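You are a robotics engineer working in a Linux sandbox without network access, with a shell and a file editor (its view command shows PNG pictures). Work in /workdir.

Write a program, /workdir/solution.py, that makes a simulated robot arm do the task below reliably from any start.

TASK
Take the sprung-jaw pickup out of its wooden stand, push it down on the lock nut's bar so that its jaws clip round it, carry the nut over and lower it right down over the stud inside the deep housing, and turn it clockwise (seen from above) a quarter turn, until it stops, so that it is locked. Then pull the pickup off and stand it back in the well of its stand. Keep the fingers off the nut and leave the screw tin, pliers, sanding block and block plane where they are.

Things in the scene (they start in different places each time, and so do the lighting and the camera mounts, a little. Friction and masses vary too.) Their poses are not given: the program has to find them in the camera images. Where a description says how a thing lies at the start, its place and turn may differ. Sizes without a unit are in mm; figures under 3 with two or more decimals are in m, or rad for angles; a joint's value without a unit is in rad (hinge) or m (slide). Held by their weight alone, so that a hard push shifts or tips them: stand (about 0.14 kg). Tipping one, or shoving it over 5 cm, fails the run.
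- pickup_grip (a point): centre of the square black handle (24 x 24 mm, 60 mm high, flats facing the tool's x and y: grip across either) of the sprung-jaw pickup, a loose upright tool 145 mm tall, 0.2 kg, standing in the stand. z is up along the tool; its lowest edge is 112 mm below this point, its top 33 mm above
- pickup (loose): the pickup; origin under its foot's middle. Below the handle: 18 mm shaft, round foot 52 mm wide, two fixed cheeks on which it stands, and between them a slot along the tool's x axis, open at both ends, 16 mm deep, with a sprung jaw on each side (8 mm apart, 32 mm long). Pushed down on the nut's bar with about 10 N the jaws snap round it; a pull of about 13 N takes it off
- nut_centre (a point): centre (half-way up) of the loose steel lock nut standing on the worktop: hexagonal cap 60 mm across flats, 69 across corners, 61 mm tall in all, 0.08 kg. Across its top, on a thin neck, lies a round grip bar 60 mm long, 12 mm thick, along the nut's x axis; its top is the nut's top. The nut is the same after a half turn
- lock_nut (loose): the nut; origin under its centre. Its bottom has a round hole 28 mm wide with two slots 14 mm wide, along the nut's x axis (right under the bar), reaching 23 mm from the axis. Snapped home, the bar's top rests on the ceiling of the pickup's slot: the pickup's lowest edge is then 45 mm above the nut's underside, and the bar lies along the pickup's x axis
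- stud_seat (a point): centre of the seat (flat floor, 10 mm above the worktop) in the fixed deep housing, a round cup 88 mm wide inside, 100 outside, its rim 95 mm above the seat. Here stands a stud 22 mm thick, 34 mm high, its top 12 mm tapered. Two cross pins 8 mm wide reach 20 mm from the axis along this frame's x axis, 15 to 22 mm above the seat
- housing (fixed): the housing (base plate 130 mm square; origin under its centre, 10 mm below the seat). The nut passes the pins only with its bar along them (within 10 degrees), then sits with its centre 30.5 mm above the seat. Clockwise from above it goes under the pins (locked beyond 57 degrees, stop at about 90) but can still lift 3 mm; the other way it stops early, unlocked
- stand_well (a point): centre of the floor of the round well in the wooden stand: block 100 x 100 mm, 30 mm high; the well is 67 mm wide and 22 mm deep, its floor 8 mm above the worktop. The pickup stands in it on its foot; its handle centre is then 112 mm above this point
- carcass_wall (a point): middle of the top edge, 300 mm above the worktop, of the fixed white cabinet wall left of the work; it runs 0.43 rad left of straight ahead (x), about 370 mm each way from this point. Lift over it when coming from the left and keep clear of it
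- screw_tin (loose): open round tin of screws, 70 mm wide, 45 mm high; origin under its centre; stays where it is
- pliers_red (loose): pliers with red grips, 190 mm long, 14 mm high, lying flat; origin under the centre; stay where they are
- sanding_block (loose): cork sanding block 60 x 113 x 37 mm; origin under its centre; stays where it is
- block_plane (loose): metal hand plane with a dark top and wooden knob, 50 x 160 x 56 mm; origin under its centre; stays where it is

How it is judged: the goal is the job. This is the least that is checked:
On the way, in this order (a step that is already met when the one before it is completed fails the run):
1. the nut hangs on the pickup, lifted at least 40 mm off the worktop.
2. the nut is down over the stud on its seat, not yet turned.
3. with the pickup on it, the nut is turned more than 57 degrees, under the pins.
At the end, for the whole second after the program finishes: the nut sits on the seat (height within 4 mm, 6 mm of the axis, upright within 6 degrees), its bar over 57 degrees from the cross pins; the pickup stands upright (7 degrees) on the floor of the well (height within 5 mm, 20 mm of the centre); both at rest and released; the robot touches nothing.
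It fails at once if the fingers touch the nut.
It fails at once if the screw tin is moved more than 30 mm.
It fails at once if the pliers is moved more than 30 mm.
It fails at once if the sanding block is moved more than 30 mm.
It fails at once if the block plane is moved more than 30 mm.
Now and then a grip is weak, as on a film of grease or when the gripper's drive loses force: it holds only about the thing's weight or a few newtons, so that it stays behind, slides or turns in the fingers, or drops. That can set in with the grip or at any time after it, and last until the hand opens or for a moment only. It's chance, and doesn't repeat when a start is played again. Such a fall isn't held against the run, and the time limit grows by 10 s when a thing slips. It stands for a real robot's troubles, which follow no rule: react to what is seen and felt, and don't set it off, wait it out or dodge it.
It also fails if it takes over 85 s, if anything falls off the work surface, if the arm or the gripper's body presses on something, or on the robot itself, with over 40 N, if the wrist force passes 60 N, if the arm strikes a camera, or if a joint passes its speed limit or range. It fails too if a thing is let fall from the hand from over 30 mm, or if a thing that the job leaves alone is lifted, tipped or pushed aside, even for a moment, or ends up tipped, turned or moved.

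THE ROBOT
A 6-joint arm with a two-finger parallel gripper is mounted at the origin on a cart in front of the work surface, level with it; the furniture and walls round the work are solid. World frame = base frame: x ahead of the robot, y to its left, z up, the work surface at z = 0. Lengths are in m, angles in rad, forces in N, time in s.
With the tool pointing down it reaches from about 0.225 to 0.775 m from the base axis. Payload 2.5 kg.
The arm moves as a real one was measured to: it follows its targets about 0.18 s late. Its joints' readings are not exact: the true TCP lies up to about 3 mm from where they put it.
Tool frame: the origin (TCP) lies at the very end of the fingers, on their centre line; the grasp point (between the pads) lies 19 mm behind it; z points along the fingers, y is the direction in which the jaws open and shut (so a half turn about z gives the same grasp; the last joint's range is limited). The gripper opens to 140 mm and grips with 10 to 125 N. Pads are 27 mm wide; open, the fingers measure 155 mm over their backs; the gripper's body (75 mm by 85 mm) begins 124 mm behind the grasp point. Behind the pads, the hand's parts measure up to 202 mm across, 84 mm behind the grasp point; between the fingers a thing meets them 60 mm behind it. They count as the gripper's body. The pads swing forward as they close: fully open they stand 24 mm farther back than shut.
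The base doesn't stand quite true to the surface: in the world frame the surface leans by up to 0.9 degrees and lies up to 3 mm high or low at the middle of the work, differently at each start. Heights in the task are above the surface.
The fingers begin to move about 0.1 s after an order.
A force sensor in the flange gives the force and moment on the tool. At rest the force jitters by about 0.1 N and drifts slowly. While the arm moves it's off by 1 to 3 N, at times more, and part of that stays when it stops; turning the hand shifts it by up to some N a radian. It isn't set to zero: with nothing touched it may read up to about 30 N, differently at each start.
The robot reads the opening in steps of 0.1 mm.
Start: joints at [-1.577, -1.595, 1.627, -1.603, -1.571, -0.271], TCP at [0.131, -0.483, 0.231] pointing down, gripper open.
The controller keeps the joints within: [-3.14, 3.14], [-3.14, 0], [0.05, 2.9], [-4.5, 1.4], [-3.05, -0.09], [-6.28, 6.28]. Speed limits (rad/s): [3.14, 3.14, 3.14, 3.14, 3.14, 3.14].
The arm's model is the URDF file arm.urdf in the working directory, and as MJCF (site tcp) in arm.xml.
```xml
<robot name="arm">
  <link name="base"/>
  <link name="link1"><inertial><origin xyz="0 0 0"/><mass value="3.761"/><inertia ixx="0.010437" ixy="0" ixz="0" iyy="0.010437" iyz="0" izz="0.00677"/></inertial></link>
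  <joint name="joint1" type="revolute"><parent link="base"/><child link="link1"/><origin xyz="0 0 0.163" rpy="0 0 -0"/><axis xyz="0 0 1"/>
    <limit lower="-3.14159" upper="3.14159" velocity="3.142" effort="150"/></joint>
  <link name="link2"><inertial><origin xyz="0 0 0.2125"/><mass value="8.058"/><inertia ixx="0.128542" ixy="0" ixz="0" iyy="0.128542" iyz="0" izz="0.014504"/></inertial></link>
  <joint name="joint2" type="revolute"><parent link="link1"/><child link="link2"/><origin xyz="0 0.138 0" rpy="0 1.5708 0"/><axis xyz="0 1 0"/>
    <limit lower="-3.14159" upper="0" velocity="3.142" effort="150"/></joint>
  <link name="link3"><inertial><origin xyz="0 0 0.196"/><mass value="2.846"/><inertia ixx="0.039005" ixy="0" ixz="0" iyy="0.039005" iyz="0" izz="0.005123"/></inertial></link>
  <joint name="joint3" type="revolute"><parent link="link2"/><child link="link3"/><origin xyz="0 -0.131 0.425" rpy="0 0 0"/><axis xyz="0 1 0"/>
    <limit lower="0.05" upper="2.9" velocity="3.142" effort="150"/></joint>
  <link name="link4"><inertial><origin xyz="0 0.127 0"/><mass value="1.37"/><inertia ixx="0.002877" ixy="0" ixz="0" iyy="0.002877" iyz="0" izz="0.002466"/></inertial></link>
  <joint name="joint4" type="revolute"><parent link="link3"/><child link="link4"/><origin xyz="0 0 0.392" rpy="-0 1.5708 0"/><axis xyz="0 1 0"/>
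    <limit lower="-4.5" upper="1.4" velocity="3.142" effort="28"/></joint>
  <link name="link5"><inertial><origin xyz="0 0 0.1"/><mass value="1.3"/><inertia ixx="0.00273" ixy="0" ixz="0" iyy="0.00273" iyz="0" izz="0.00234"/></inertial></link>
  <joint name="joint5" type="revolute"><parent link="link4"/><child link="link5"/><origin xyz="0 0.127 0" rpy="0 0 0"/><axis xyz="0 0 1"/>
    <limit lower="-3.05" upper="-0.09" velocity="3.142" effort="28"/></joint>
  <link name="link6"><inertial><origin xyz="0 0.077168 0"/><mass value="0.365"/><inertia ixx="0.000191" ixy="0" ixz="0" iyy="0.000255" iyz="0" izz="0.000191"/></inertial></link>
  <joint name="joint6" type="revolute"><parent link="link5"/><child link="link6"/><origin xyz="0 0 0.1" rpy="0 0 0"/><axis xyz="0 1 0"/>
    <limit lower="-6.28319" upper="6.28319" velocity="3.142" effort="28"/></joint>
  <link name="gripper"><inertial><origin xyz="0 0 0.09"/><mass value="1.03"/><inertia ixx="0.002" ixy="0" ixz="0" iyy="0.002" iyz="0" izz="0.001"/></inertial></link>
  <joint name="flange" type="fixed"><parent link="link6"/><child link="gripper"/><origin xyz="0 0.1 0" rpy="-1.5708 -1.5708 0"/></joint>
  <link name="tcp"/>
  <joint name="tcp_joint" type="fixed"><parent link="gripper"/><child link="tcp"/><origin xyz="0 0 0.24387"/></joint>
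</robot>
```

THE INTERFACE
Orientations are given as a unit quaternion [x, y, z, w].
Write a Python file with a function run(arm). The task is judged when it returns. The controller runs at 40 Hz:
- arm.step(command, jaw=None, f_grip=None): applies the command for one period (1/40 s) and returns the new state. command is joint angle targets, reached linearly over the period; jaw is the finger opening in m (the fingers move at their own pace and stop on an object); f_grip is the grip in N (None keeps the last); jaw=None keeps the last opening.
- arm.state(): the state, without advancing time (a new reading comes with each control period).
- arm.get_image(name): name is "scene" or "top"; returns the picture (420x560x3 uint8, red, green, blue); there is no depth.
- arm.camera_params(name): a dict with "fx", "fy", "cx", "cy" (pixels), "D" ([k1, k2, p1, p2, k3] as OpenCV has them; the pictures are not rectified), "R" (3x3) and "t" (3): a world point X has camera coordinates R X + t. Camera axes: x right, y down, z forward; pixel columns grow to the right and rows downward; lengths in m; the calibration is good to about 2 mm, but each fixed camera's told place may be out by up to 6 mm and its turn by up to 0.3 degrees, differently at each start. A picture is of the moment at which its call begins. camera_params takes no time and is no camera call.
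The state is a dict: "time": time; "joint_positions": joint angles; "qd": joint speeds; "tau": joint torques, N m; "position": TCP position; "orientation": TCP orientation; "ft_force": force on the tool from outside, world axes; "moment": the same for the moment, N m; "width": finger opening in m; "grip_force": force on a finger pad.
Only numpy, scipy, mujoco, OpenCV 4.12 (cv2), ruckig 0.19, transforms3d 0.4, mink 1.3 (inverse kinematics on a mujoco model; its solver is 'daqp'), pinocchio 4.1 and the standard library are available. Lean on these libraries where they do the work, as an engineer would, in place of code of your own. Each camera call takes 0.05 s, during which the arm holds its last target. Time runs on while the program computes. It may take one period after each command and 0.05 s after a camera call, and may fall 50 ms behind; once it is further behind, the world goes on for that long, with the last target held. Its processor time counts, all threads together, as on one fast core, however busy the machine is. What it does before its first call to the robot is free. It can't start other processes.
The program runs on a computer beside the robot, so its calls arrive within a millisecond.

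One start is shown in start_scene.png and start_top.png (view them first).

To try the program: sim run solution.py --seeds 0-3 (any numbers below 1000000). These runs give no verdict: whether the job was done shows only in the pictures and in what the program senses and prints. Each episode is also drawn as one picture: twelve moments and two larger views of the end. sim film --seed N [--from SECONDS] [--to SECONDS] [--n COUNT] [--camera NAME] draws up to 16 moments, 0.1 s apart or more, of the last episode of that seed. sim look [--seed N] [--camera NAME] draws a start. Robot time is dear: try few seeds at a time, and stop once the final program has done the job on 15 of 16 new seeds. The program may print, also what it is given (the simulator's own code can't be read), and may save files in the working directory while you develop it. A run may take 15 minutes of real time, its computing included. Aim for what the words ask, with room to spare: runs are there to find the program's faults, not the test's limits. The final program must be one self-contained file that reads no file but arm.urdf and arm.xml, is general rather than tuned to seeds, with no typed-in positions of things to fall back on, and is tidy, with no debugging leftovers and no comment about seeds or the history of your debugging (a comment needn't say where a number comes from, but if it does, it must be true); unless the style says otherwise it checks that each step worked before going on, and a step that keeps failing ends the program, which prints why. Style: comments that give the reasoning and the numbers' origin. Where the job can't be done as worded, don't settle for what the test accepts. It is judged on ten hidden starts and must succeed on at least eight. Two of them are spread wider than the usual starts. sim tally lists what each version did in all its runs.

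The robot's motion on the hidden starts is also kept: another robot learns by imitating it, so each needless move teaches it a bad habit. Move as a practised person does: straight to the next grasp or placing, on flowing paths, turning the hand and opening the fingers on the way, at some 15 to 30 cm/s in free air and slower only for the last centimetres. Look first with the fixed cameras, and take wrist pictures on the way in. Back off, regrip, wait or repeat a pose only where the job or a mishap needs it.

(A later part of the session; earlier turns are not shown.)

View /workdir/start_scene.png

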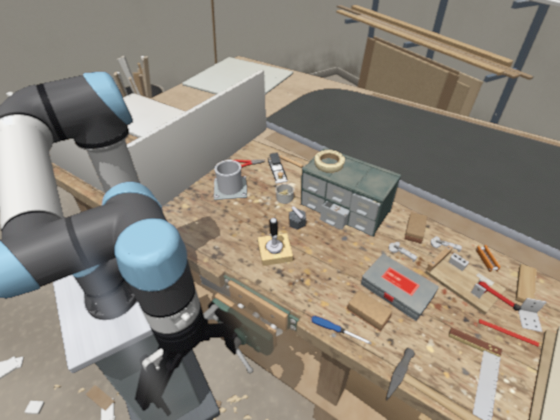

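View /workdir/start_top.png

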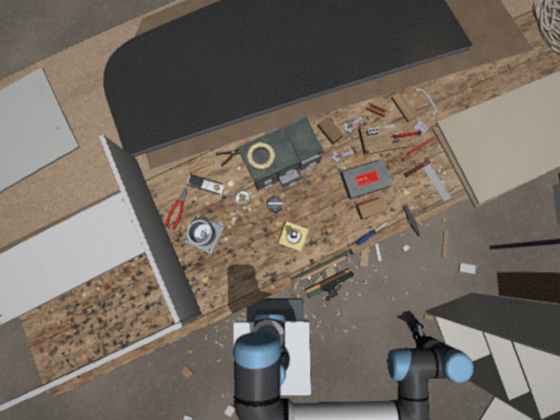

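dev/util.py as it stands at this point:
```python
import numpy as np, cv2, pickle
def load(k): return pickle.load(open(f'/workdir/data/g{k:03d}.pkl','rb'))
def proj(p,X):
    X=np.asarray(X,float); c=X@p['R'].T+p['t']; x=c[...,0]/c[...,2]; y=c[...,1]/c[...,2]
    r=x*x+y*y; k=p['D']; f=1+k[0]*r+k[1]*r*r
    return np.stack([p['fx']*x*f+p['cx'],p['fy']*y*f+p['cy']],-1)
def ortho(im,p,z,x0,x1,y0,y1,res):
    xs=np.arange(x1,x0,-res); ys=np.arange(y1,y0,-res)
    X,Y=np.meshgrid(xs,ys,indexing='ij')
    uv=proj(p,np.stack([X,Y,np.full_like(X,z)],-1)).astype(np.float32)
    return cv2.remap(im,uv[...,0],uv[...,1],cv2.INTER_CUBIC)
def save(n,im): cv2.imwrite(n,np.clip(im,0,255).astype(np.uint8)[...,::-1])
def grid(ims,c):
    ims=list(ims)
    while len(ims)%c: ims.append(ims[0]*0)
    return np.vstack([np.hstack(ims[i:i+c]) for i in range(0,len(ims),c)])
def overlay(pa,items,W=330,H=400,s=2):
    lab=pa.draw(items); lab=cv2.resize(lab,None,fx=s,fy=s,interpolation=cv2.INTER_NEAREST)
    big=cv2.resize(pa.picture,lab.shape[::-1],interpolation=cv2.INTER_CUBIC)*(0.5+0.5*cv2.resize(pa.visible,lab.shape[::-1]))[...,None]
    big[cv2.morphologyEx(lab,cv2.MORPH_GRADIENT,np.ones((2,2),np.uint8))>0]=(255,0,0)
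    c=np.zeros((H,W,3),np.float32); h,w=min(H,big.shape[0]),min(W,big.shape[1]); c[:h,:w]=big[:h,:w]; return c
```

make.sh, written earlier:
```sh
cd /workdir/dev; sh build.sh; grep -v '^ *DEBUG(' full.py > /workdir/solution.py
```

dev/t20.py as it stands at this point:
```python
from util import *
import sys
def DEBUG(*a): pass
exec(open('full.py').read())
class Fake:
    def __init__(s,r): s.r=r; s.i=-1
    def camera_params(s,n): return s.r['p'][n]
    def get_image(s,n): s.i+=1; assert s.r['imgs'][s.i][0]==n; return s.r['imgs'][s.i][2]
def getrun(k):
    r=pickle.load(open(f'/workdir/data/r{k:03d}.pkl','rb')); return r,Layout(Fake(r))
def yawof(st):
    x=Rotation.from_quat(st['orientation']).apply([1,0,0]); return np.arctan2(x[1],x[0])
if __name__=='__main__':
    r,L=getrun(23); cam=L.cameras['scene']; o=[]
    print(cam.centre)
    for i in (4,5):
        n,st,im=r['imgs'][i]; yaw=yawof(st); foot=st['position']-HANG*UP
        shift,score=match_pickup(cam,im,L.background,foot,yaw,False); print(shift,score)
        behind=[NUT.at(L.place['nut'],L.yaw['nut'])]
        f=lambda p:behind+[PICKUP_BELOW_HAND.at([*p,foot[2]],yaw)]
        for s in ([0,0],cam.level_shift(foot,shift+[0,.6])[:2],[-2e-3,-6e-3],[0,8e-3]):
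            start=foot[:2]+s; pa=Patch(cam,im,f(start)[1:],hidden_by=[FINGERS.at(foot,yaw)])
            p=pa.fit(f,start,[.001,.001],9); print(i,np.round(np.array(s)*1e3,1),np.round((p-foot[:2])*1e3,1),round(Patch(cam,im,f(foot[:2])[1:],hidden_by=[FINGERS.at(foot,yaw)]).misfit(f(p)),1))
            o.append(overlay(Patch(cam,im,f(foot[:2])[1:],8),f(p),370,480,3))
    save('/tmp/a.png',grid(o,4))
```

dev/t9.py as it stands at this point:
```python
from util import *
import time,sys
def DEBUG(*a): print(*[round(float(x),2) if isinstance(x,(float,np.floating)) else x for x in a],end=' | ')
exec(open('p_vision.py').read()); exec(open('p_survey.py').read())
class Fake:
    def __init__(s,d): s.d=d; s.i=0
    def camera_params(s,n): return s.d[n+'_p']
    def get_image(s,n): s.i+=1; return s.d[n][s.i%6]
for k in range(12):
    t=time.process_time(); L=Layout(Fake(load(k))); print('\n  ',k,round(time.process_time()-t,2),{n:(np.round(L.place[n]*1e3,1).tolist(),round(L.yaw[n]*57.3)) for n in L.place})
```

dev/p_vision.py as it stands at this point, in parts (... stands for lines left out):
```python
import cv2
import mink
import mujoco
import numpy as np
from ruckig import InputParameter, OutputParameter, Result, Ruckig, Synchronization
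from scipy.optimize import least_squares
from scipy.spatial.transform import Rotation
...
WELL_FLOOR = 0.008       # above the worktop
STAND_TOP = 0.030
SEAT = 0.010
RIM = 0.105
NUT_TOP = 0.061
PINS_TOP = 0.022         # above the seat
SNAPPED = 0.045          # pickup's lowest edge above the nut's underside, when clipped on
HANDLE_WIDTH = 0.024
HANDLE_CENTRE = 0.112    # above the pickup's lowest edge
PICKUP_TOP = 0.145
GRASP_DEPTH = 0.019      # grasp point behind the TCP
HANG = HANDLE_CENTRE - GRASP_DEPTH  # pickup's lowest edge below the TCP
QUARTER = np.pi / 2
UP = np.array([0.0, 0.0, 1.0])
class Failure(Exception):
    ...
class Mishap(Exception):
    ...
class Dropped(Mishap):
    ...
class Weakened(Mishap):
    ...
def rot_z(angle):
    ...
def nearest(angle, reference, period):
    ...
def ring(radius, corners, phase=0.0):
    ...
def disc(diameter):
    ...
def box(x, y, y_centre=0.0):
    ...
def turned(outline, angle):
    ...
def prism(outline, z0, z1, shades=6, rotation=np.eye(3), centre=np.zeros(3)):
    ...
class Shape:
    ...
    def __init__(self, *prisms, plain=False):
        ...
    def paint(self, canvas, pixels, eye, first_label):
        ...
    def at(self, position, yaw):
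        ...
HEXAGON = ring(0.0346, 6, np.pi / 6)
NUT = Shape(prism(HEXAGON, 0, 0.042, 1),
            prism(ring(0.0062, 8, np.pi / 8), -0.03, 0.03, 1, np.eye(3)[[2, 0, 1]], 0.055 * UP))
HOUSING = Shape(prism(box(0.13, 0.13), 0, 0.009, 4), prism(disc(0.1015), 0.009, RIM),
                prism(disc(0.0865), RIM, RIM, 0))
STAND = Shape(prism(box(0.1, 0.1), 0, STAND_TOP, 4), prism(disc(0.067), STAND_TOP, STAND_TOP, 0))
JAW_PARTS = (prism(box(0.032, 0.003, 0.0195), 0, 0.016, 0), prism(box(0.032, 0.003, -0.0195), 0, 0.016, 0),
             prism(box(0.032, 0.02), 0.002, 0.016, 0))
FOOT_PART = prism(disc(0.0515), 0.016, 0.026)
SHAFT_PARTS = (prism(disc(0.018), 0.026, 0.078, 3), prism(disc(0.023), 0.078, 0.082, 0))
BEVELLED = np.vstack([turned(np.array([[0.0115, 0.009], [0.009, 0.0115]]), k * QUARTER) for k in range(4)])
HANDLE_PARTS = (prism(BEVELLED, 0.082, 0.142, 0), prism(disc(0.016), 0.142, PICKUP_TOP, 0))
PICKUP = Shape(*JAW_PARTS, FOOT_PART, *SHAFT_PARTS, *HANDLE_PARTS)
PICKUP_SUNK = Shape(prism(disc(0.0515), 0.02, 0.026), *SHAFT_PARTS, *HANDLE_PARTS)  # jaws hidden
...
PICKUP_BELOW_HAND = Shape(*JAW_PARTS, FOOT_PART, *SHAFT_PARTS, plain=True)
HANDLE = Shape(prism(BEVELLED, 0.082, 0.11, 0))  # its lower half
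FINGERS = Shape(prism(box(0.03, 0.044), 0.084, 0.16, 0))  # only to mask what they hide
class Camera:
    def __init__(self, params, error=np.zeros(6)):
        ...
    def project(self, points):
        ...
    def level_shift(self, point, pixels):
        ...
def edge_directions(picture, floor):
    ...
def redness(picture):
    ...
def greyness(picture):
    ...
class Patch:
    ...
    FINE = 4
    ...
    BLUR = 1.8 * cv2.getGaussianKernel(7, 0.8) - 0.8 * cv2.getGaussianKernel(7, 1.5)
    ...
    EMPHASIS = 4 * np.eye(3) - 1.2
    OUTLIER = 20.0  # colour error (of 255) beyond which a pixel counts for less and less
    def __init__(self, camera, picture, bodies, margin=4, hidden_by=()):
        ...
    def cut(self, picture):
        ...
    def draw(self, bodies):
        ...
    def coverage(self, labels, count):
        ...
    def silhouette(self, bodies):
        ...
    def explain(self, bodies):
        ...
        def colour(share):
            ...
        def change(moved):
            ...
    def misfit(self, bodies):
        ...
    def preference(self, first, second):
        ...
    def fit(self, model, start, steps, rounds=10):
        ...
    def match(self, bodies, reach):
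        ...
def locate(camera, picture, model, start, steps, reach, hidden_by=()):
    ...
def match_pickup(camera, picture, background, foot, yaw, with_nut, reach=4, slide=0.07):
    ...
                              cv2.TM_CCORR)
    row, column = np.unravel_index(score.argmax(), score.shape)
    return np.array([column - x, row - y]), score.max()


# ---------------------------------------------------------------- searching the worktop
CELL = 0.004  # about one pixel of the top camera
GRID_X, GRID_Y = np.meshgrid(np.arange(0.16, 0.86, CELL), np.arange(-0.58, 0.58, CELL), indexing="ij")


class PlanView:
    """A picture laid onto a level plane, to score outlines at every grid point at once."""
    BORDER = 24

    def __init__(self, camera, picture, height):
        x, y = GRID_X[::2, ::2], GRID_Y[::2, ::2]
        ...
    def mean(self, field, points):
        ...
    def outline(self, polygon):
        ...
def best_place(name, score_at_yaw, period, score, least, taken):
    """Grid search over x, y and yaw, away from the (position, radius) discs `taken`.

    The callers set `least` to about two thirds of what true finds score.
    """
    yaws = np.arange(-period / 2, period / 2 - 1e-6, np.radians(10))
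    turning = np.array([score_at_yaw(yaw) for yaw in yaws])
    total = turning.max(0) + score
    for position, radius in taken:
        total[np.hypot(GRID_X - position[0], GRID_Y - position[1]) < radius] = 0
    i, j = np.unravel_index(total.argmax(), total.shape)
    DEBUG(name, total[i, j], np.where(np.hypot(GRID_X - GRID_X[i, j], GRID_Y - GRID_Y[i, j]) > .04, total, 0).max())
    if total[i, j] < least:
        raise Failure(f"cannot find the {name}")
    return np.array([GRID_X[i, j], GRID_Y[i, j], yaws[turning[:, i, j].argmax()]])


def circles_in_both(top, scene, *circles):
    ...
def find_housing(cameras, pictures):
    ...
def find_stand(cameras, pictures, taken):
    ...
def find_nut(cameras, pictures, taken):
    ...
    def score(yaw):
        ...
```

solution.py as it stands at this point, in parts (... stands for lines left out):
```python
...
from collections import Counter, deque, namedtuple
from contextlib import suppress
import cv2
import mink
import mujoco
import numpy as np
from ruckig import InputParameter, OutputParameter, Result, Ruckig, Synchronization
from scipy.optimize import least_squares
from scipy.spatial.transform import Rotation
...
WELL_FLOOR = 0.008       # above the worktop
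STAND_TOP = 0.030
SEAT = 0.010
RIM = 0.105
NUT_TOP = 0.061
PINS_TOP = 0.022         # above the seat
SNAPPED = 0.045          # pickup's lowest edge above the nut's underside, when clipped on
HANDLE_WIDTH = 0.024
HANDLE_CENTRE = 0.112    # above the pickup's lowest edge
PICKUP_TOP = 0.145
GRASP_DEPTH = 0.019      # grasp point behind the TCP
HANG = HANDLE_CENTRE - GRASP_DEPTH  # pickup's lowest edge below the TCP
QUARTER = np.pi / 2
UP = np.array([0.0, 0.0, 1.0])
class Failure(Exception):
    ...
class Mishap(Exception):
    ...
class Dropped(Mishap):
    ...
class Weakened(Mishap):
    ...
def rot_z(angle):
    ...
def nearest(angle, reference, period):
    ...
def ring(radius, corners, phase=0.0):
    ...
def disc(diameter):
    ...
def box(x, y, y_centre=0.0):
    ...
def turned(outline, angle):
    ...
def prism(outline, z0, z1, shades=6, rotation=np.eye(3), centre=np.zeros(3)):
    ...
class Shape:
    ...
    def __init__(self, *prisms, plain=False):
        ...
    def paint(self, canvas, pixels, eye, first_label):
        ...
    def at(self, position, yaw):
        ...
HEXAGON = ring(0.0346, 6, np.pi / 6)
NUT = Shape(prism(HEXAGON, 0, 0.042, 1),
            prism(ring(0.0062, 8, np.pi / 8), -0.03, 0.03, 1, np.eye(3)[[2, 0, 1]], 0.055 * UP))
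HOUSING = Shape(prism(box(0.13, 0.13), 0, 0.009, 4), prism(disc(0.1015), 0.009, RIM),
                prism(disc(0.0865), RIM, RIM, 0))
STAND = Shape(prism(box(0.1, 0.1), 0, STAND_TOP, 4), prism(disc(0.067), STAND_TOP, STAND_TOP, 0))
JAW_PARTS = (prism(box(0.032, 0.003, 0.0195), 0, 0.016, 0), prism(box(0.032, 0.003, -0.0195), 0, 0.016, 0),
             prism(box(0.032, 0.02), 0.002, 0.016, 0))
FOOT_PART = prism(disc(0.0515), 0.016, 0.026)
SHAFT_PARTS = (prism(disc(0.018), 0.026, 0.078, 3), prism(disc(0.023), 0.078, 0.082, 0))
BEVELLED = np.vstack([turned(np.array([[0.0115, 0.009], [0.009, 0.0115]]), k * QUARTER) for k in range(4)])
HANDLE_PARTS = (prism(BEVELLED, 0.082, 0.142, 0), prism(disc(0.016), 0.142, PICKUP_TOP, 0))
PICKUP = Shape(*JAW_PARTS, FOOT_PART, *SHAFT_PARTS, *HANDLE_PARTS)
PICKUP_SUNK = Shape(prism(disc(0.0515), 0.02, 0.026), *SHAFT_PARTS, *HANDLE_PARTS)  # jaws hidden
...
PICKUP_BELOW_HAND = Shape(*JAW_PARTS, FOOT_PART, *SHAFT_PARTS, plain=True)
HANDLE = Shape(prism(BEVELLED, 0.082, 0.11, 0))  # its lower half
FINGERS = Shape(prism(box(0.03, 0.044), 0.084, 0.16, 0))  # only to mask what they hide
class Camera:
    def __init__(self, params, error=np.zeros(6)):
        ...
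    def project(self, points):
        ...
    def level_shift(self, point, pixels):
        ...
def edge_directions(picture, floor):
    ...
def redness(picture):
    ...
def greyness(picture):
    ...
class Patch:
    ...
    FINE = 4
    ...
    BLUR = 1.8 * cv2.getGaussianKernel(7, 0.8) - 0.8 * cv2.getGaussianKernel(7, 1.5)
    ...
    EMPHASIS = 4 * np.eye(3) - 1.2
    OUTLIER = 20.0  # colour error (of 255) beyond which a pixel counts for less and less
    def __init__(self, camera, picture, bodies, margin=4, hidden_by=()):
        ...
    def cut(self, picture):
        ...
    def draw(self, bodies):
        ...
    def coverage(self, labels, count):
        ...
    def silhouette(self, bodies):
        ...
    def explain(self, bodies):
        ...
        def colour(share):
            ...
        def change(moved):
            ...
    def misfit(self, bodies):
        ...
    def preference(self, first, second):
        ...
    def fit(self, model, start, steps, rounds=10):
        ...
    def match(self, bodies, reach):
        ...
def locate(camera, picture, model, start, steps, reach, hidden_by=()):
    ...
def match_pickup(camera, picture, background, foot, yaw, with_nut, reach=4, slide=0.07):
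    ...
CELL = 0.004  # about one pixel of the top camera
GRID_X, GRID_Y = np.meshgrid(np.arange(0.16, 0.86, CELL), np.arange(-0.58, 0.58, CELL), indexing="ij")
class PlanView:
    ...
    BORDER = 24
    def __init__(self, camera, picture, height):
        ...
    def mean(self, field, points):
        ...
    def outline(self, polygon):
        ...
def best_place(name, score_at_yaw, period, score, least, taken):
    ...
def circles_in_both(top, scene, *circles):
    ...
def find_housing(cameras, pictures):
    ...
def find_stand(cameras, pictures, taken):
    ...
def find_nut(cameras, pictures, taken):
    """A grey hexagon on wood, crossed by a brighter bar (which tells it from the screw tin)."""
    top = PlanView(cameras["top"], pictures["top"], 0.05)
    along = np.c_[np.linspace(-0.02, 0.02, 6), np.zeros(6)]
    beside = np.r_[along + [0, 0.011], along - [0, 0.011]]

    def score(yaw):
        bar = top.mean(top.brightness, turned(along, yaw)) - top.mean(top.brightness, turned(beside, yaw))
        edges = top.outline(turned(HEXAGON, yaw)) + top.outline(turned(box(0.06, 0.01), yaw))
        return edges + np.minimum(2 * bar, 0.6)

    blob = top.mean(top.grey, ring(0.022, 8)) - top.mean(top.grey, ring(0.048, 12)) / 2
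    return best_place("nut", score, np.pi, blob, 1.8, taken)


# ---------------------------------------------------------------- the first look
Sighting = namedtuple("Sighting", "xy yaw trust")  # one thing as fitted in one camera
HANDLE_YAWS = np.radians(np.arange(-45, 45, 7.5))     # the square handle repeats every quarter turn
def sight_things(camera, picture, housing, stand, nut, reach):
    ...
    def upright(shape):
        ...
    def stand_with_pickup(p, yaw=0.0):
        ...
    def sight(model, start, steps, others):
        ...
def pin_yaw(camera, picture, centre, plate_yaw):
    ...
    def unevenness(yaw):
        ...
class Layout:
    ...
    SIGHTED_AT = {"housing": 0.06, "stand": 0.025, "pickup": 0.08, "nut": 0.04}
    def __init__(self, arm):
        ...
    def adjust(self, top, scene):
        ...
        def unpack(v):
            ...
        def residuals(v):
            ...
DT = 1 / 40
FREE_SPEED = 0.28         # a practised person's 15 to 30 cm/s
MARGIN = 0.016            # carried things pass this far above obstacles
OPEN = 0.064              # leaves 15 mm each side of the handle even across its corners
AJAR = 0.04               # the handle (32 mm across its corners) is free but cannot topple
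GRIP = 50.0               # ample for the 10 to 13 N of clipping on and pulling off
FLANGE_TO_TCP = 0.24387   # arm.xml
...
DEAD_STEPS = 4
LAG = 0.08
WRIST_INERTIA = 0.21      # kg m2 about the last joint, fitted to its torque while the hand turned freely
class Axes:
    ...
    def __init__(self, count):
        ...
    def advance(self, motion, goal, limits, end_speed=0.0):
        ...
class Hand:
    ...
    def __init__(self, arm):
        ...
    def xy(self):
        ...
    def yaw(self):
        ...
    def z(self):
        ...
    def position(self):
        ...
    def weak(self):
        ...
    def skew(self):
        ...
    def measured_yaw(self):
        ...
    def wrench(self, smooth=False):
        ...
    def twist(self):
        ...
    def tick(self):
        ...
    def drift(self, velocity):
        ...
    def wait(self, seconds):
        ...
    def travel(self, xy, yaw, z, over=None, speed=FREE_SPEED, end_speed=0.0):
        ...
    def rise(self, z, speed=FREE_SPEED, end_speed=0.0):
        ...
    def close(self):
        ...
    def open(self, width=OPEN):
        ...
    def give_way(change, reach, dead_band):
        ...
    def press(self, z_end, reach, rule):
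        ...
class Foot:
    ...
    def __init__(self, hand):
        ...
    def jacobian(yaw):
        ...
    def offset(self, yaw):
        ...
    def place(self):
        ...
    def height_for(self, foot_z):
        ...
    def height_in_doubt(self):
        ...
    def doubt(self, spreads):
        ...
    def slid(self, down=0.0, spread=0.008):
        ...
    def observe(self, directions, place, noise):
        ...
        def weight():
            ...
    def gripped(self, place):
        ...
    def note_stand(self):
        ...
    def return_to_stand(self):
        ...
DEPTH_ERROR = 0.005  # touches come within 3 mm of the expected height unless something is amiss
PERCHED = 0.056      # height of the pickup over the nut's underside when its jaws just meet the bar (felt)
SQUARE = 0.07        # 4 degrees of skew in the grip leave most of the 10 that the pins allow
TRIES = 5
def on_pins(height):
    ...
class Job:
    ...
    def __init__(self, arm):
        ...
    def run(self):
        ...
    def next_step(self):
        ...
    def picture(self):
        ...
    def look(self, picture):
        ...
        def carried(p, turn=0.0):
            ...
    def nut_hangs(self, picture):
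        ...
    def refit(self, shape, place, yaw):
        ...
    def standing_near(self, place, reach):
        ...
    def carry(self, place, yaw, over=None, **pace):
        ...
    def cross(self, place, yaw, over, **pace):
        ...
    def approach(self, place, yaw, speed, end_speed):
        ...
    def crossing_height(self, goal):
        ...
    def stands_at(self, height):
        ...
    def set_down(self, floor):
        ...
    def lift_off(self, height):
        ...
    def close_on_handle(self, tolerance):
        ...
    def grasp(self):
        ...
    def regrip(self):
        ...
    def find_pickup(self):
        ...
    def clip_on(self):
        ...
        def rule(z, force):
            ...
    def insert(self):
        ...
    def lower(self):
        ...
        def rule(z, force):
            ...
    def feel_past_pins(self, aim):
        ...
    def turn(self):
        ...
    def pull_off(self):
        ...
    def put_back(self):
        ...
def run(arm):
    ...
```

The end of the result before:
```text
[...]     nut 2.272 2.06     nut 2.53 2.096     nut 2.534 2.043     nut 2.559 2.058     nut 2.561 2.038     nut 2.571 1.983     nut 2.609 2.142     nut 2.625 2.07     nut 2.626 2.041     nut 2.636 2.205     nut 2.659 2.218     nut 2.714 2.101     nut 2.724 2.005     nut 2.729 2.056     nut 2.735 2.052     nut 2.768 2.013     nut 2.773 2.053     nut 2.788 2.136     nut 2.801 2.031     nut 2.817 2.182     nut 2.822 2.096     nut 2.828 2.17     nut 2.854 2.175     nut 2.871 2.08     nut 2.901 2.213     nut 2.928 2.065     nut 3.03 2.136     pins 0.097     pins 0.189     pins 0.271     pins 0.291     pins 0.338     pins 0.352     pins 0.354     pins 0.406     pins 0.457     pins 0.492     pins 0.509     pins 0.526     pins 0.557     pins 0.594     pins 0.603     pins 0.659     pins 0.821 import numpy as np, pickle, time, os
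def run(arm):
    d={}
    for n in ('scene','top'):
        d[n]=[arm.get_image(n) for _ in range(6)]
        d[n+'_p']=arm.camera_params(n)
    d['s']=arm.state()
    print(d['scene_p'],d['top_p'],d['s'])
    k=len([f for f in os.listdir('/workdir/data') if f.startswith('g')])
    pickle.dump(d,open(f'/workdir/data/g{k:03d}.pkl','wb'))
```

```bash
cd /workdir/dev && export OPENBLAS_NUM_THREADS=1 && cat > t37.py <<'E'
from util import *
import sys
from multiprocessing import Pool
OUT=[]
def DEBUG(*a):
    if a[0] in('nut','housing','stand'): OUT.append(a)
exec(open('full.py').read())
np.set_printoptions(suppress=True,precision=2,linewidth=220)
SRC=[]
for k in range(12):
    d=load(k); SRC.append(({n:Camera(d[n+'_p']) for n in('top','scene')},{'top':np.mean(d['top'][:3],0,dtype=np.float32),'scene':np.float32(d['scene'][0])}))
for k in list(range(16,31))+list(range(33,39)):
    r=pickle.load(open(f'/workdir/data/r{k:03d}.pkl','rb')); SRC.append(({n:Camera(r['p'][n]) for n in('top','scene')},{'top':np.mean([i[2] for i in r['imgs'][:3]],0,dtype=np.float32),'scene':np.float32(r['imgs'][3][2])}))
def fn(cameras,pictures,taken,extra):
    top=PlanView(cameras["top"],pictures["top"],0.05)
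    along=np.c_[np.linspace(-0.02,0.02,6),np.zeros(6)]; beside=np.r_[along+[0,0.011],along-[0,0.011]]
    def score(yaw):
        bar=top.mean(top.brightness,turned(along,yaw))-top.mean(top.brightness,turned(beside,yaw))
        return top.outline(turned(HEXAGON,yaw))+top.outline(turned(box(0.06,0.01),yaw))+np.minimum(2*bar,0.6)
    blob=eval(extra)
    return best_place("nut",score,np.pi,blob,0,taken)
def ev(extra):
    R=[]
    for c,p in SRC:
        h=find_housing(c,p); s=find_stand(c,p,[(h,.1)]); n=fn(c,p,[(h,.08),(s,.06)],extra); a=OUT[-1]
        m=fn(c,p,[(h,.08),(s,.06),(n,.04)],extra); R.append([a[1],a[2],*m[:2],*n[:2]])
    R=np.array(R); d=R[:,0]-R[:,1]
    return f'{extra}\n  true {R[:,0].min():.2f} {R[:,0].mean():.2f} next {R[:,1].mean():.2f} {R[:,1].max():.2f} margin min {d.min():.2f} mean {d.mean():.2f} sd {d.std():.2f} sum {R[:,4:].sum():.3f}\n  {R[:14,2:4].tolist()}'.replace('00000000000','')[:520]
B='top.mean(top.grey,ring(0.022,8))-top.mean(top.grey,ring(0.048,12))/2'
for s in Pool(4).imap(ev,[B,B+'+top.mean(top.grey,ring(0.01,6))',B+'+top.mean(top.grey,ring(0.01,6))-top.mean(top.grey,ring(0.048,12))/2',B+'+top.mean(top.grey,ring(0.01,6))/2']): print(s)
E
python3 t37.py | sed -E 's/([0-9]\.[0-9]{3})[0-9]+/\1/g'
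```

```text
top.mean(top.grey,ring(0.022,8))-top.mean(top.grey,ring(0.048,12))/2
  true 2.27 2.71 next 2.10 2.21 margin min 0.21 mean 0.61 sd 0.15 sum 18.580
  [[0.836, -0.175], [0.832, -0.179], [0.836, -0.167], [0.832, -0.179], [0.832, -0.191], [0.836, -0.191], [0.832, -0.167], [0.840, -0.187], [0.832, -0.175], [0.840, -0.171], [0.832, -0.171], [0.836, -0.203
top.mean(top.grey,ring(0.022,8))-top.mean(top.grey,ring(0.048,12))/2+top.mean(top.grey,ring(0.01,6))
  true 3.27 3.71 next 3.10 3.21 margin min 0.21 mean 0.61 sd 0.15 sum 18.580
  [[0.836, -0.175], [0.832, -0.179], [0.836, -0.167], [0.832, -0.179], [0.832, -0.191], [0.836, -0.191], [0.832, -0.167], [0.840, -0.187], [0.832, -0.175], [0.840, -0.171], [0.832, -0.171
top.mean(top.grey,ring(0.022,8))-top.mean(top.grey,ring(0.048,12))/2+top.mean(top.grey,ring(0.01,6))-top.mean(top.grey,ring(0.048,12))/2
  true 3.19 3.68 next 2.93 3.09 margin min 0.30 mean 0.75 sd 0.15 sum 18.584
  [[0.836, -0.175], [0.832, -0.179], [0.836, -0.167], [0.836, -0.191], [0.836, -0.199], [0.836, -0.191], [0.840, -0.187], [0.840, -0.187], [0.840, -0.195], [0.840, -
top.mean(top.grey,ring(0.022,8))-top.mean(top.grey,ring(0.048,12))/2+top.mean(top.grey,ring(0.01,6))/2
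  true 2.77 3.21 next 2.60 2.71 margin min 0.21 mean 0.61 sd 0.15 sum 18.580
  [[0.836, -0.175], [0.832, -0.179], [0.836, -0.167], [0.832, -0.179], [0.832, -0.191], [0.836, -0.191], [0.832, -0.167], [0.840, -0.187], [0.832, -0.175], [0.840, -0.171], [0.832, -0.17
```

```bash
cd /workdir/dev && export OPENBLAS_NUM_THREADS=1 && python3 - <<'E'
def sub(f,a,b):
    s=open(f).read(); assert s.count(a)==1,(f,a,s.count(a)); open(f,'w').write(s.replace(a,b))
V='p_vision.py'
sub(V,'''GRID_X, GRID_Y = np.meshgrid(np.arange(0.16, 0.86, CELL), np.arange(-0.58, 0.58, CELL), indexing="ij")
''','''GRID_X, GRID_Y = np.meshgrid(np.arange(0.16, 0.86, CELL), np.arange(-0.58, 0.58, CELL), indexing="ij")
IN_REACH = np.hypot(GRID_X, GRID_Y) < 0.775  # the task's reach; the bench beyond it is full of look-alikes
''')
sub(V,"    total = turning.max(0) + score\n","    total = (turning.max(0) + score) * IN_REACH\n")
E
sh make.sh; cat >> t37.py <<'E'
OUT.clear()
for c,p in SRC: h=find_housing(c,p); s=find_stand(c,p,[(h,.1)])
for n in('housing','stand'):
    R=np.array([o[1:] for o in OUT if o[0]==n]); d=R[:,0]-R[:,1]; print(n,R.min(0),R.mean(0),R.max(0),d.min(),d.mean(),d.std())
E
python3 t37.py | sed -E 's/([0-9]\.[0-9]{3})[0-9]+/\1/g'
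```

```text
top.mean(top.grey,ring(0.022,8))-top.mean(top.grey,ring(0.048,12))/2
  true 2.27 2.71 next 1.97 2.09 margin min 0.25 mean 0.74 sd 0.14 sum 18.580
  [[0.184, 0.036], [0.748, -0.091], [0.760, -0.099], [0.752, -0.107], [0.420, -0.455], [0.436, -0.455], [0.444, -0.467], [0.756, -0.099], [0.432, -0.455], [0.200, 0.096], [0.424, -0.455], [0.424, -0.455
top.mean(top.grey,ring(0.022,8))-top.mean(top.grey,ring(0.048,12))/2+top.mean(top.grey,ring(0.01,6))
  true 3.27 3.71 next 2.96 3.09 margin min 0.25 mean 0.75 sd 0.14 sum 18.580
  [[0.184, 0.036], [0.748, -0.091], [0.760, -0.099], [0.752, -0.107], [0.420, -0.455], [0.436, -0.455], [0.444, -0.467], [0.756, -0.099], [0.432, -0.455], [0.200, 0.096], [0.424, -0.455
top.mean(top.grey,ring(0.022,8))-top.mean(top.grey,ring(0.048,12))/2+top.mean(top.grey,ring(0.01,6))-top.mean(top.grey,ring(0.048,12))/2
  true 3.19 3.68 next 2.69 2.78 margin min 0.48 mean 1.00 sd 0.16 sum 18.584
  [[0.436, -0.451], [0.748, -0.091], [0.760, -0.099], [0.752, -0.107], [0.744, -0.099], [0.732, 0.012], [0.444, -0.467], [0.756, -0.099], [0.432, -0.455], [0.716, 0.252
top.mean(top.grey,ring(0.022,8))-top.mean(top.grey,ring(0.048,12))/2+top.mean(top.grey,ring(0.01,6))/2
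  true 2.77 3.21 next 2.46 2.59 margin min 0.25 mean 0.75 sd 0.14 sum 18.580
  [[0.184, 0.036], [0.748, -0.091], [0.760, -0.099], [0.752, -0.107], [0.420, -0.455], [0.436, -0.455], [0.444, -0.467], [0.756, -0.099], [0.432, -0.455], [0.200, 0.096], [0.424, -0.455
housing [2.01 1.09] [2.56 1.29] [2.78 1.85] 0.653 1.268 0.224
stand [1.35 0.81] [1.65 0.96] [1.94 1.16] 0.368 0.692 0.155
```

```bash
cd /workdir/dev && export OPENBLAS_NUM_THREADS=1 && python3 - <<'E'
def sub(f,a,b):
    s=open(f).read(); assert s.count(a)==1,(f,a,s.count(a)); open(f,'w').write(s.replace(a,b))
sub('p_vision.py',"top.mean(top.grey, ring(0.048, 12)) / 2","top.mean(top.grey, ring(0.048, 12))")
E
sh make.sh; python3 - <<'E'
from util import *
OUT=[]
def DEBUG(*a):
    if a[0] in('nut','adjust'): OUT.append(a)
exec(open('full.py').read())
class FR:
    def __init__(s,r): s.r=r; s.i=-1
    def camera_params(s,n): return s.r['p'][n]
    def get_image(s,n): s.i+=1; return s.r['imgs'][s.i][2]
for k in range(10,39): Layout(FR(pickle.load(open(f'/workdir/data/r{k:03d}.pkl','rb'))))
N=np.array([o[1:] for o in OUT if o[0]=='nut']); A=np.array([o[1:] for o in OUT if o[0]=='adjust']); print(N.min(0),N.max(0),A.max(0))
E
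cd /workdir; python3 -c "
import ast,re
s=open('solution.py').read(); t=ast.parse(s)
for f in ast.walk(t):
    if isinstance(f,ast.FunctionDef):
        st={n.id for n in ast.walk(f) if isinstance(n,ast.Name) and isinstance(n.ctx,ast.Store)}|{a.arg for a in f.args.args}
        ld={n.id for n in ast.walk(f) if isinstance(n,ast.Name) and isinstance(n.ctx,ast.Load)}
        if st-ld-{'_','self'}: print(f.name,st-ld)
top={n.id for b in t.body if isinstance(b,ast.Assign) for n in ast.walk(b) if isinstance(n,ast.Name) and isinstance(n.ctx,ast.Store)}|{f.name for f in ast.walk(t) if isinstance(f,ast.FunctionDef)}
print([n for n in top if len(re.findall(r'\b'+n+r'\b',s))<2])
"; sed -n '/^# -* the job/,$p' solution.py
```

```text
[2.1896272 1.6336958] [3.0289059 1.9672238] [14.5  1.9]
rule {'force'}
[]
# ---------------------------------------------------------------- the job
DEPTH_ERROR = 0.005  # touches come within 3 mm of the expected height unless something is amiss
PERCHED = 0.056      # height of the pickup over the nut's underside when its jaws just meet the bar (felt)
SQUARE = 0.07        # 4 degrees of skew in the grip leave most of the 10 that the pins allow
TRIES = 5


def on_pins(height):
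    """Whether the nut, stopped at `height` above the seat, stands on the pins rather than the seat or the stud."""
    return height is not None and -0.008 < height - PINS_TOP < 0.006


class Job:
    """The steps, and what is known to have been achieved, so that work can resume after a mishap."""

    def __init__(self, arm):
        self.arm = arm
        layout = Layout(arm)
        self.camera, self.background = layout.cameras["scene"], layout.background
        self.hand = Hand(arm)
        self.foot = Foot(self.hand)
        place, yaw = layout.place, layout.yaw
        self.well, self.stand_yaw = place["stand"] + WELL_FLOOR * UP, yaw["stand"]
        self.seat, self.pin_yaw = place["housing"] + SEAT * UP, yaw["housing"]
        self.nut, self.nut_yaw = place["nut"], yaw["nut"]
        self.rest = place["pickup"] + WELL_FLOOR * UP  # where the pickup stands; None while it does not
        self.grasp_yaw = yaw["pickup"]
        self.slot = None       # angle from the hand's x axis to the slot: 0 or a quarter turn, once seen
        self.entry_yaw = None  # the hand's yaw when the nut went down over the pins
        self.slipped = False   # the handle sits badly in the fingers: regrip when next the pickup stands
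        self.perched = False   # the pickup stands on the bar, perhaps not clipped
        self.clipped = self.seated = self.locked = self.done = False

    def run(self):
        failures = Counter()
        while not self.done:
            step = self.next_step()
            try:
                step()
            except Mishap as mishap:
                print(f"{step.__name__}: {mishap}")
                failures[step] += 1
                if failures[step] == TRIES:
                    raise Failure(f"{step.__name__} keeps failing: {mishap}") from None
                if isinstance(mishap, Dropped):
                    self.rest = None

    def next_step(self):
        standing = self.rest is not None
        if not self.hand.holding:
            return self.grasp if standing else self.find_pickup
        if standing and (self.slipped or self.hand.weak):
            return self.regrip
        if self.locked:
            return self.pull_off if self.clipped else self.put_back
        if self.seated:
            return self.turn
        return self.insert if self.clipped else self.clip_on

    # ------------------------------------------------------------ looking
    def picture(self):
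        self.hand.state = self.arm.state()
        return self.arm.get_image("scene")

    def look(self, picture):
        """Correct the held pickup's place from a scene picture. Returns how far it has slid down, if far."""
        camera, foot, yaw = self.camera, self.foot.place(), self.hand.measured_yaw()
        slot_yaw = yaw + (self.slot or 0.0)
        shift, score = match_pickup(camera, picture, self.background, foot, slot_yaw, self.clipped)
        down = camera.project(foot - 0.001 * UP) - camera.project(foot)
        slide = 0.001 * (shift @ down) / (down @ down)
        if score < 0.55:
            return 0.0  # not to be made out; touch still guards the placing
        # Up to 3 pixels are within the errors. Upwards it can have gone only in a push that failed.
        if slide > 0.012 or (slide < -0.012 and self.foot.height_in_doubt):
            self.foot.slid(slide, 0.004)
            self.slipped = True
            return slide

        def carried(p, turn=0.0):
            """With the nut on, it is the nut's place that counts; p[2] lets the pickup sit off its middle."""
            if not self.clipped:
                return [PICKUP_BELOW_HAND.at([*p, foot[2]], slot_yaw + turn)]
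            return [NUT.at([*p[:2], foot[2] - SNAPPED], slot_yaw),
                    PICKUP_BELOW_HAND.at([*p[:2], foot[2]] + p[2] * rot_z(slot_yaw)[:, 0], slot_yaw)]

        # The prediction is a better start than the match, except for what exceeds the match's own error.
        start = (foot + camera.level_shift(foot, shift - np.clip(shift, [-1, -2], 1)))[:2]
        start = np.r_[start, 0] if self.clipped else start
        steps = np.full(len(start), 0.001)
        # The housing and a nut still on the worktop are drawn too, or their grey would pass for the pickup's.
        behind = [HOUSING.at(self.seat - SEAT * UP, self.pin_yaw)]
        if not (self.clipped or self.locked):
            behind.append(NUT.at(self.nut, self.nut_yaw))
        patch = Patch(camera, picture, carried(start), hidden_by=[FINGERS.at(foot, yaw)])
        p = patch.fit(lambda q: behind + carried(q), start, steps, 9)
        if self.slot is None:
            # The cheeks peep out under the foot by two pixels, which gives a preference of 0.4 or more.
            # In doubt the slot is taken to lie along the pads; if that is wrong, the push on the bar tells.
            other = patch.fit(lambda q: behind + carried(q, QUARTER), p, steps, 5)
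            between = (p + other) / 2
            across = patch.preference(carried(between), carried(between, QUARTER)) < -0.15
            self.slot, p = (QUARTER, other) if across else (0.0, p)
        # One camera fixes only the line of sight. Fits scatter by 1 to 1.5 mm, more where the match is poor.
        ray = foot - camera.centre
        self.foot.observe(np.c_[np.eye(2), -ray[:2] / ray[2]], np.r_[p[:2], foot[2]], 0.0015 * max(1.2 / score, 1))
        return 0.0

    def nut_hangs(self, picture):
        """Over the housing the hanging nut's outline scores about 0.6, and under 0.3 without it."""
        foot, yaw = self.foot.place(), self.hand.measured_yaw() + self.slot
        nut = [NUT.at(foot - SNAPPED * UP, yaw)]
        return Patch(self.camera, picture, nut, 7, [PICKUP_BELOW_HAND.at(foot, yaw)]).match(nut, 3)[1] > 0.33

    def refit(self, shape, place, yaw):
        """Back off and find a thing on the worktop again, as a failed placing may have shifted it."""
        self.hand.rise(self.foot.height_for(place[2] + 0.11))
        self.hand.wait(0.15)
        held = [PICKUP.at(self.foot.place(), self.hand.yaw)]
        p, score, _ = locate(self.camera, self.picture(), lambda p: [shape.at([*p[:2], place[2]], p[2])],
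                             [*place[:2], yaw], [0.001, 0.001, 0.03], 6, held)
        return (np.r_[p[:2], place[2]], p[2]) if score > 0.3 else (place, yaw)

    def standing_near(self, place, reach):
        """Where the released pickup stands upright, at the height of `place` and near it; else None."""
        picture, yaw = self.picture(), self.hand.yaw + (self.slot or 0.0)
        shift, _ = match_pickup(self.camera, picture, self.background, place, yaw, False, reach, 0.0)
        start = place + self.camera.level_shift(place, shift)
        p, outline, patch = locate(self.camera, picture, lambda p: [PICKUP_SUNK.at([*p, place[2]], yaw)],
                                   start[:2], [0.001, 0.001], 2)
        found = np.r_[p, place[2]]
        handle, foot = (np.median(patch.picture[patch.silhouette([shape.at(found, yaw)]) > 0.8, 1])
                        for shape in (HANDLE, Shape(FOOT_PART)))
        return found if outline > 0.25 and handle < 0.7 * foot else None  # a black handle over a grey foot

    # ------------------------------------------------------------ moves shared by the steps
    def carry(self, place, yaw, over=None, **pace):
        """Take the foot to `place`, crossing with it at the height `over`."""
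        tcp = place - self.foot.offset(yaw)
        self.hand.travel(tcp[:2], yaw, tcp[2], over and self.foot.height_for(over), **pace)

    def cross(self, place, yaw, over, **pace):
        """Carry across; if the grip falters on the way, see how far the pickup slid before going on."""
        for _ in range(TRIES):
            try:
                return self.carry(place, yaw, over, **pace)
            except Weakened:
                print("the grip weakened on the way")
                self.foot.slid()
                self.look(self.picture())
        raise Mishap("the grip keeps weakening")

    def approach(self, place, yaw, speed, end_speed):
        """The quick part of a descent. If the grip falters, the slow, felt part takes over at once."""
        with suppress(Weakened):
            self.carry(place, yaw, speed=speed, end_speed=-end_speed)

    def crossing_height(self, goal):
        """Foot height that clears the nut (the tools lying about are lower), and the housing if in the way."""
        path = np.linspace(self.foot.place()[:2], goal[:2], 30)
        if np.linalg.norm(path - self.seat[:2], axis=1).min() < 0.09:  # both radii and 14 mm to spare
            return self.seat[2] - SEAT + RIM + MARGIN
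        return self.nut[2] + NUT_TOP + MARGIN

    def stands_at(self, height):
        self.rest = np.r_[self.foot.place()[:2], height]

    def set_down(self, floor):
        """Lower the foot gently onto `floor`. Returns how far above it the foot stopped; None if it never did."""
        home = self.foot.height_for(floor)
        z = self.hand.press(home - 0.008, HANG, lambda z, force: (0.03, 5) if z > home + DEPTH_ERROR else (0.01, 3))
        return z and z - home

    def lift_off(self, height):
        """Lift straight up and look. If the grip is not sound, stand the pickup down again for a new one."""
        hand, foot, fault = self.hand, self.foot, "the grip did not hold the pickup"
        with suppress(Weakened):
            hand.rise(foot.height_for(self.rest[2] + height), 0.15, end_speed=0.06)
            if self.look(self.picture()) <= 0 and not hand.weak:
                if hand.skew < SQUARE or self.locked:
                    self.rest = None
                    return
                fault = "the handle sits askew"
                hand.rise(foot.height_for(self.rest[2] + 0.008), 0.15, end_speed=-0.025)
        self.set_down(self.rest[2])
        self.slipped = True
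        raise Mishap(fault)

    def close_on_handle(self, tolerance):
        """Usually the closing pads square the handle up. If friction locks it askew, the hand turns to suit."""
        hand = self.hand
        if hand.close() < HANDLE_WIDTH - 0.003:  # a square grip reads about 23 mm, as the pads give
            raise Dropped("the fingers shut on nothing")
        for yaw in (hand.yaw + hand.skew, hand.yaw - hand.skew):  # the width tells the angle but not its sense
            if hand.skew < tolerance:
                break
            print(f"the handle sits {np.degrees(hand.skew):.0f} degrees askew")
            hand.open(AJAR)
            hand.travel(hand.xy, yaw, hand.z)
            hand.close()
        hand.holding = True
        self.foot.gripped(self.rest)
        self.slipped = hand.weak or hand.skew >= tolerance
        if self.slipped:
            raise Mishap("the grip is weak" if hand.weak else "the handle stays askew")

    # ------------------------------------------------------------ the steps
    def grasp(self):
        """Grip the middle of the standing pickup's handle, coming from above."""
        self.hand.travel(self.rest[:2] - self.foot.x[:2], self.grasp_yaw, self.rest[2] + HANG,
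                         over=self.rest[2] + PICKUP_TOP + 0.025)
        self.close_on_handle(np.radians(10))  # less skew than this mostly goes once the foot is off the floor

    def regrip(self):
        """Take a new grip on the spot, at the middle of the handle."""
        self.stands_at(self.rest[2])
        self.hand.open(AJAR)
        self.hand.rise(self.rest[2] + HANG)
        self.close_on_handle(SQUARE)

    def find_pickup(self):
        """After losing the pickup, look for it standing on whatever is below the hand."""
        hand, below = self.hand, self.foot.place()
        hand.open(OPEN + 0.016)  # wider, as it may lean on the nut's bar
        in_housing = np.linalg.norm(below[:2] - self.seat[:2]) < 0.04
        if in_housing:
            place = self.seat + (SNAPPED if self.seated else PERCHED) * UP  # else midway between seat and pins
        elif np.linalg.norm(below[:2] - self.well[:2]) < 0.03:
            place = self.well
        else:
            place = np.r_[below[:2], self.nut[2] + SNAPPED * self.clipped]
        hand.rise(max(hand.z, place[2] + PICKUP_TOP + 0.04))
        hand.wait(0.3)
        found = self.standing_near(place, 8 if in_housing else 20)
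        if found is None:
            raise Failure("the pickup has fallen over, and it can only be gripped standing")
        # In the housing the stud centres it, and what the picture shows beyond that is height or lean.
        self.rest, self.grasp_yaw, self.perched = place if in_housing else found, hand.yaw, False

    def clip_on(self):
        """Push the pickup down on the nut's bar until the bar meets the slot's ceiling."""
        hand, foot = self.hand, self.foot
        if self.rest is not None and not self.perched:
            from_well = np.linalg.norm(self.rest - self.well) < 0.02
            self.lift_off(STAND_TOP - WELL_FLOOR + 0.03)  # high enough for the camera to see the cheeks
            if from_well:
                # If the closing fingers pushed the stand aside, the well is still within its 7 mm of play.
                gap = self.well[:2] - foot.place()[:2]
                self.well[:2] -= gap * max(1 - 0.007 / (np.linalg.norm(gap) + 1e-9), 0)
                foot.note_stand()
        self.slot = self.slot or 0.0
        was_perched, self.perched, self.rest = self.perched, False, None
        if not was_perched:
            yaw = nearest(self.nut_yaw - self.slot, hand.yaw, np.pi)
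            # The jaws are only 8 mm apart, so the last look is from just above the bar.
            self.cross(self.nut + (NUT_TOP + 0.012) * UP, yaw, self.crossing_height(self.nut))
            self.look(self.picture())
            self.approach(self.nut + (NUT_TOP + 0.003) * UP, yaw, 0.06, 0.015)
        home = foot.height_for(self.nut[2] + SNAPPED)
        peak, snapped = 0.0, False

        def rule(z, force):
            """The jaws' force rises to 6 or 7 N and falls away again about 5 mm before the bar is home.

            Until then twice the task's 10 N is allowed; after it, 10 N means the slot's ceiling.
            """
            nonlocal peak, snapped
            peak = max(peak, force)
            snapped = snapped or (peak > 4 and force < 0.4 * peak)
            return (0.008, 10) if snapped else (0.015 if z > home + 0.003 and not was_perched else 0.008, 20)

        z = hand.press(home - DEPTH_ERROR - 0.002, HANG, rule)
        if z is None and peak > 1.5:
            self.perched = self.slipped = True
            self.stands_at(self.nut[2] + PERCHED)
            raise Mishap("the handle slid up under the push")
        # A perched pickup that will not go down had clipped on already.
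        if z is None or not (snapped or was_perched or z < home + DEPTH_ERROR):
            if z is not None:
                self.slot = QUARTER - self.slot  # stopped short: most likely the cheeks lie across the bar
                foot.slid()
            self.nut, self.nut_yaw = self.refit(NUT, self.nut, self.nut_yaw)
            raise Mishap("the jaws missed the bar")
        foot.observe(UP[None], self.nut + SNAPPED * UP, 0.0005)
        self.stands_at(self.nut[2] + SNAPPED)
        self.clipped = True

    def insert(self):
        """Carry the nut over the housing and lower it past the pins onto the seat."""
        hand, foot = self.hand, self.foot
        if self.rest is not None:
            self.lift_off(0.045)  # about 10 pixels, so a pickup that stays behind cannot be overlooked
        yaw = nearest(self.pin_yaw - self.slot, hand.yaw, np.pi)
        on_seat = self.seat + SNAPPED * UP
        above_rim = on_seat + (RIM - SEAT + MARGIN) * UP
        self.cross(above_rim - MARGIN / 2 * UP, yaw, above_rim[2])
        picture = self.picture()
        self.look(picture)
        if not self.nut_hangs(picture):
            self.clipped = False
            raise Mishap("the nut is not on the pickup")
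        self.approach(on_seat + 0.039 * UP, yaw, 0.15, 0.015)  # to 5 mm above the stud
        aim = hand.xy
        height = self.lower()
        if on_pins(height):
            height = self.feel_past_pins(aim)
        if height is None:
            self.slipped = True  # it went on past the seat's height without force, so the handle slid
        elif height > PINS_TOP - 0.008:
            foot.doubt([0.003, 0.003, 0.003, 0, 0])
            raise Mishap(f"the nut stopped {height * 1000:.0f} mm above the seat")
        else:
            foot.observe(UP[None], on_seat, 0.0005)
        self.stands_at(on_seat[2])
        self.seated, self.entry_yaw = True, hand.yaw

    def lower(self):
        """Feel the way down the stud. Returns how far above the seat the nut stopped; None if it never did."""
        home = self.foot.height_for(self.seat[2] + SNAPPED)

        def rule(z, force):
            """Slow and firm over the stud's taper and the pins (15 to 34 mm up), gentle onto the seat."""
            return (0.015, 16) if z > home + 0.016 else (0.025, 10) if z > home + 0.005 else (0.008, 5)

        z = self.hand.press(home - 0.008, HANG + SNAPPED, rule)
        return z and z - home

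    def feel_past_pins(self, aim):
        """The nut, aimed at `aim`, stands on the pins. Try to either side, then the other axis.

        The stud centres the nut only to 3 mm, which is all the room the slots have beside the pins.
        """
        hand, foot = self.hand, self.foot
        print("the nut caught on the pins")
        # The height just felt also corrects the looks, which mistake height for distance.
        foot.observe(UP[None], self.seat + (SNAPPED + PINS_TOP) * UP, 0.001)
        yaw, across = hand.yaw, rot_z(self.pin_yaw)[:, 1]
        hint = hand.xy + (self.seat - foot.offset(yaw))[:2] - 2 * aim  # the stud's push and that correction
        side = 0.0025 * across * np.copysign(1, hint @ across[:2])
        for shift, turn in ((side, 0), (-side, 0), (0, QUARTER)):
            hand.rise(hand.z + 0.004)
            hand.travel((self.seat + shift - foot.offset(yaw + turn))[:2], yaw + turn, hand.z)
            hand.wait(0.2)
            height = self.lower()
            if not on_pins(height):
                self.pin_yaw += turn
                break
        return height

    def turn(self):
        """Turn clockwise about the nut's axis until the stop is felt."""
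        hand, foot = self.hand, self.foot
        hand.rise(foot.height_for(self.rest[2] + 0.001))  # off the seat, yet 2 mm clear of the pins
        hand.wait(0.1)
        zero, speed = hand.wrench(smooth=True), 0.0
        while True:
            angle = np.degrees(self.entry_yaw - hand.measured_yaw())
            # Measured: rubbing takes up to 0.06 N m. The stop comes at 86 to 93 degrees, and the sprung jaws
            # make it soft, 0.07 N m being 2 degrees into it. Before it, only a real jam counts.
            if hand.twist() > (0.07 if angle > 85 else 0.15) or angle > 99:
                break
            to_go = max(hand.yaw - (self.entry_yaw - np.radians(82)), 0)  # brake at 3 rad/s2 to a creep there
            speed = min(speed + 4.0 * DT, 1.3, np.sqrt(0.25 ** 2 + 2 * 3.0 * to_go))
            swing = (foot.offset(hand.yaw) - foot.offset(hand.yaw - speed * DT))[:2] / DT
            hand.drift([*(swing + hand.give_way(hand.wrench() - zero, HANG + SNAPPED, 0.8)), -speed, 0])
        if angle < 80:
            hand.travel(hand.xy, self.entry_yaw, hand.z)  # turn back, to lift the nut out and start again
            self.seated = False
            raise Mishap(f"the nut jammed after {angle:.0f} degrees")
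        # Unwind the jaws, or they bind and wrench at the nut when pulled off.
        hand.travel(hand.xy, self.entry_yaw - np.radians(angle - 2), hand.z)
        if hand.skew > 2 * SQUARE:
            self.slipped = True
            raise Mishap("the handle turned in the fingers")
        self.locked = True

    def pull_off(self):
        """Pull straight up. Only a locked nut resists and then lets go, so the force also proves the lock."""
        hand = self.hand
        zero, start, forces = hand.wrench(smooth=True), hand.z, []
        while hand.z < start + 0.022:  # 3 mm of play, 11 mm until the jaws are off, and the arm's lateness
            hand.drift([*hand.give_way(hand.wrench() - zero, HANG, 1.0), 0, 0.03])
            forces.append(hand.wrench()[2])
        if np.median(forces[-3:]) - min(forces) < 3.5:  # 5.5 N or more is usual
            if hand.weak:
                self.slipped = True
                raise Mishap("the handle slid under the pull")
            self.lift_off(RIM - SEAT + MARGIN)  # if the handle slides all the same, this finds out
            if self.nut_hangs(self.picture()):
                self.seated = self.locked = False
                raise Mishap("the nut was not locked and came up too")
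        self.clipped, self.rest = False, None
        self.foot.return_to_stand()

    def put_back(self):
        """Stand the pickup in the well, let go and check that it stands."""
        hand, foot = self.hand, self.foot
        if self.rest is not None:
            self.lift_off(RIM - SEAT - SNAPPED + 0.03)  # enough to be seen, even out of the housing
        mouth = self.well + (STAND_TOP - WELL_FLOOR) * UP
        self.cross(mouth + 0.02 * UP, hand.yaw, self.crossing_height(self.well), end_speed=-0.05)
        self.look(self.picture())
        self.approach(mouth + 0.003 * UP, hand.yaw, 0.08, 0.03)
        height = self.set_down(self.well[2])
        if height is not None and height > DEPTH_ERROR:  # the foot's disc would rest on the edge 6 mm up
            stand, self.stand_yaw = self.refit(STAND, self.well - WELL_FLOOR * UP, self.stand_yaw)
            self.well = stand + WELL_FLOOR * UP
            foot.slid(min(height, 0.012) / 2, 0.004)  # either the stand has moved or the handle has slid
            raise Mishap("the pickup stopped short of the well's floor")
        hand.open()
        hand.rise(self.well[2] + PICKUP_TOP + 0.03)
        hand.wait(0.1)
        found = self.standing_near(self.well, 3)
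        if found is None or np.linalg.norm(found - self.well) > 0.014:  # the play, and as much again for errors
            raise Mishap("the pickup does not stand in the well")
        self.done = True


def run(arm):
    try:
        Job(arm).run()
    except Failure as failure:
        print(f"Stopped: {failure}")
    else:
        print("Done: the nut is locked and the pickup stands in its well")
```

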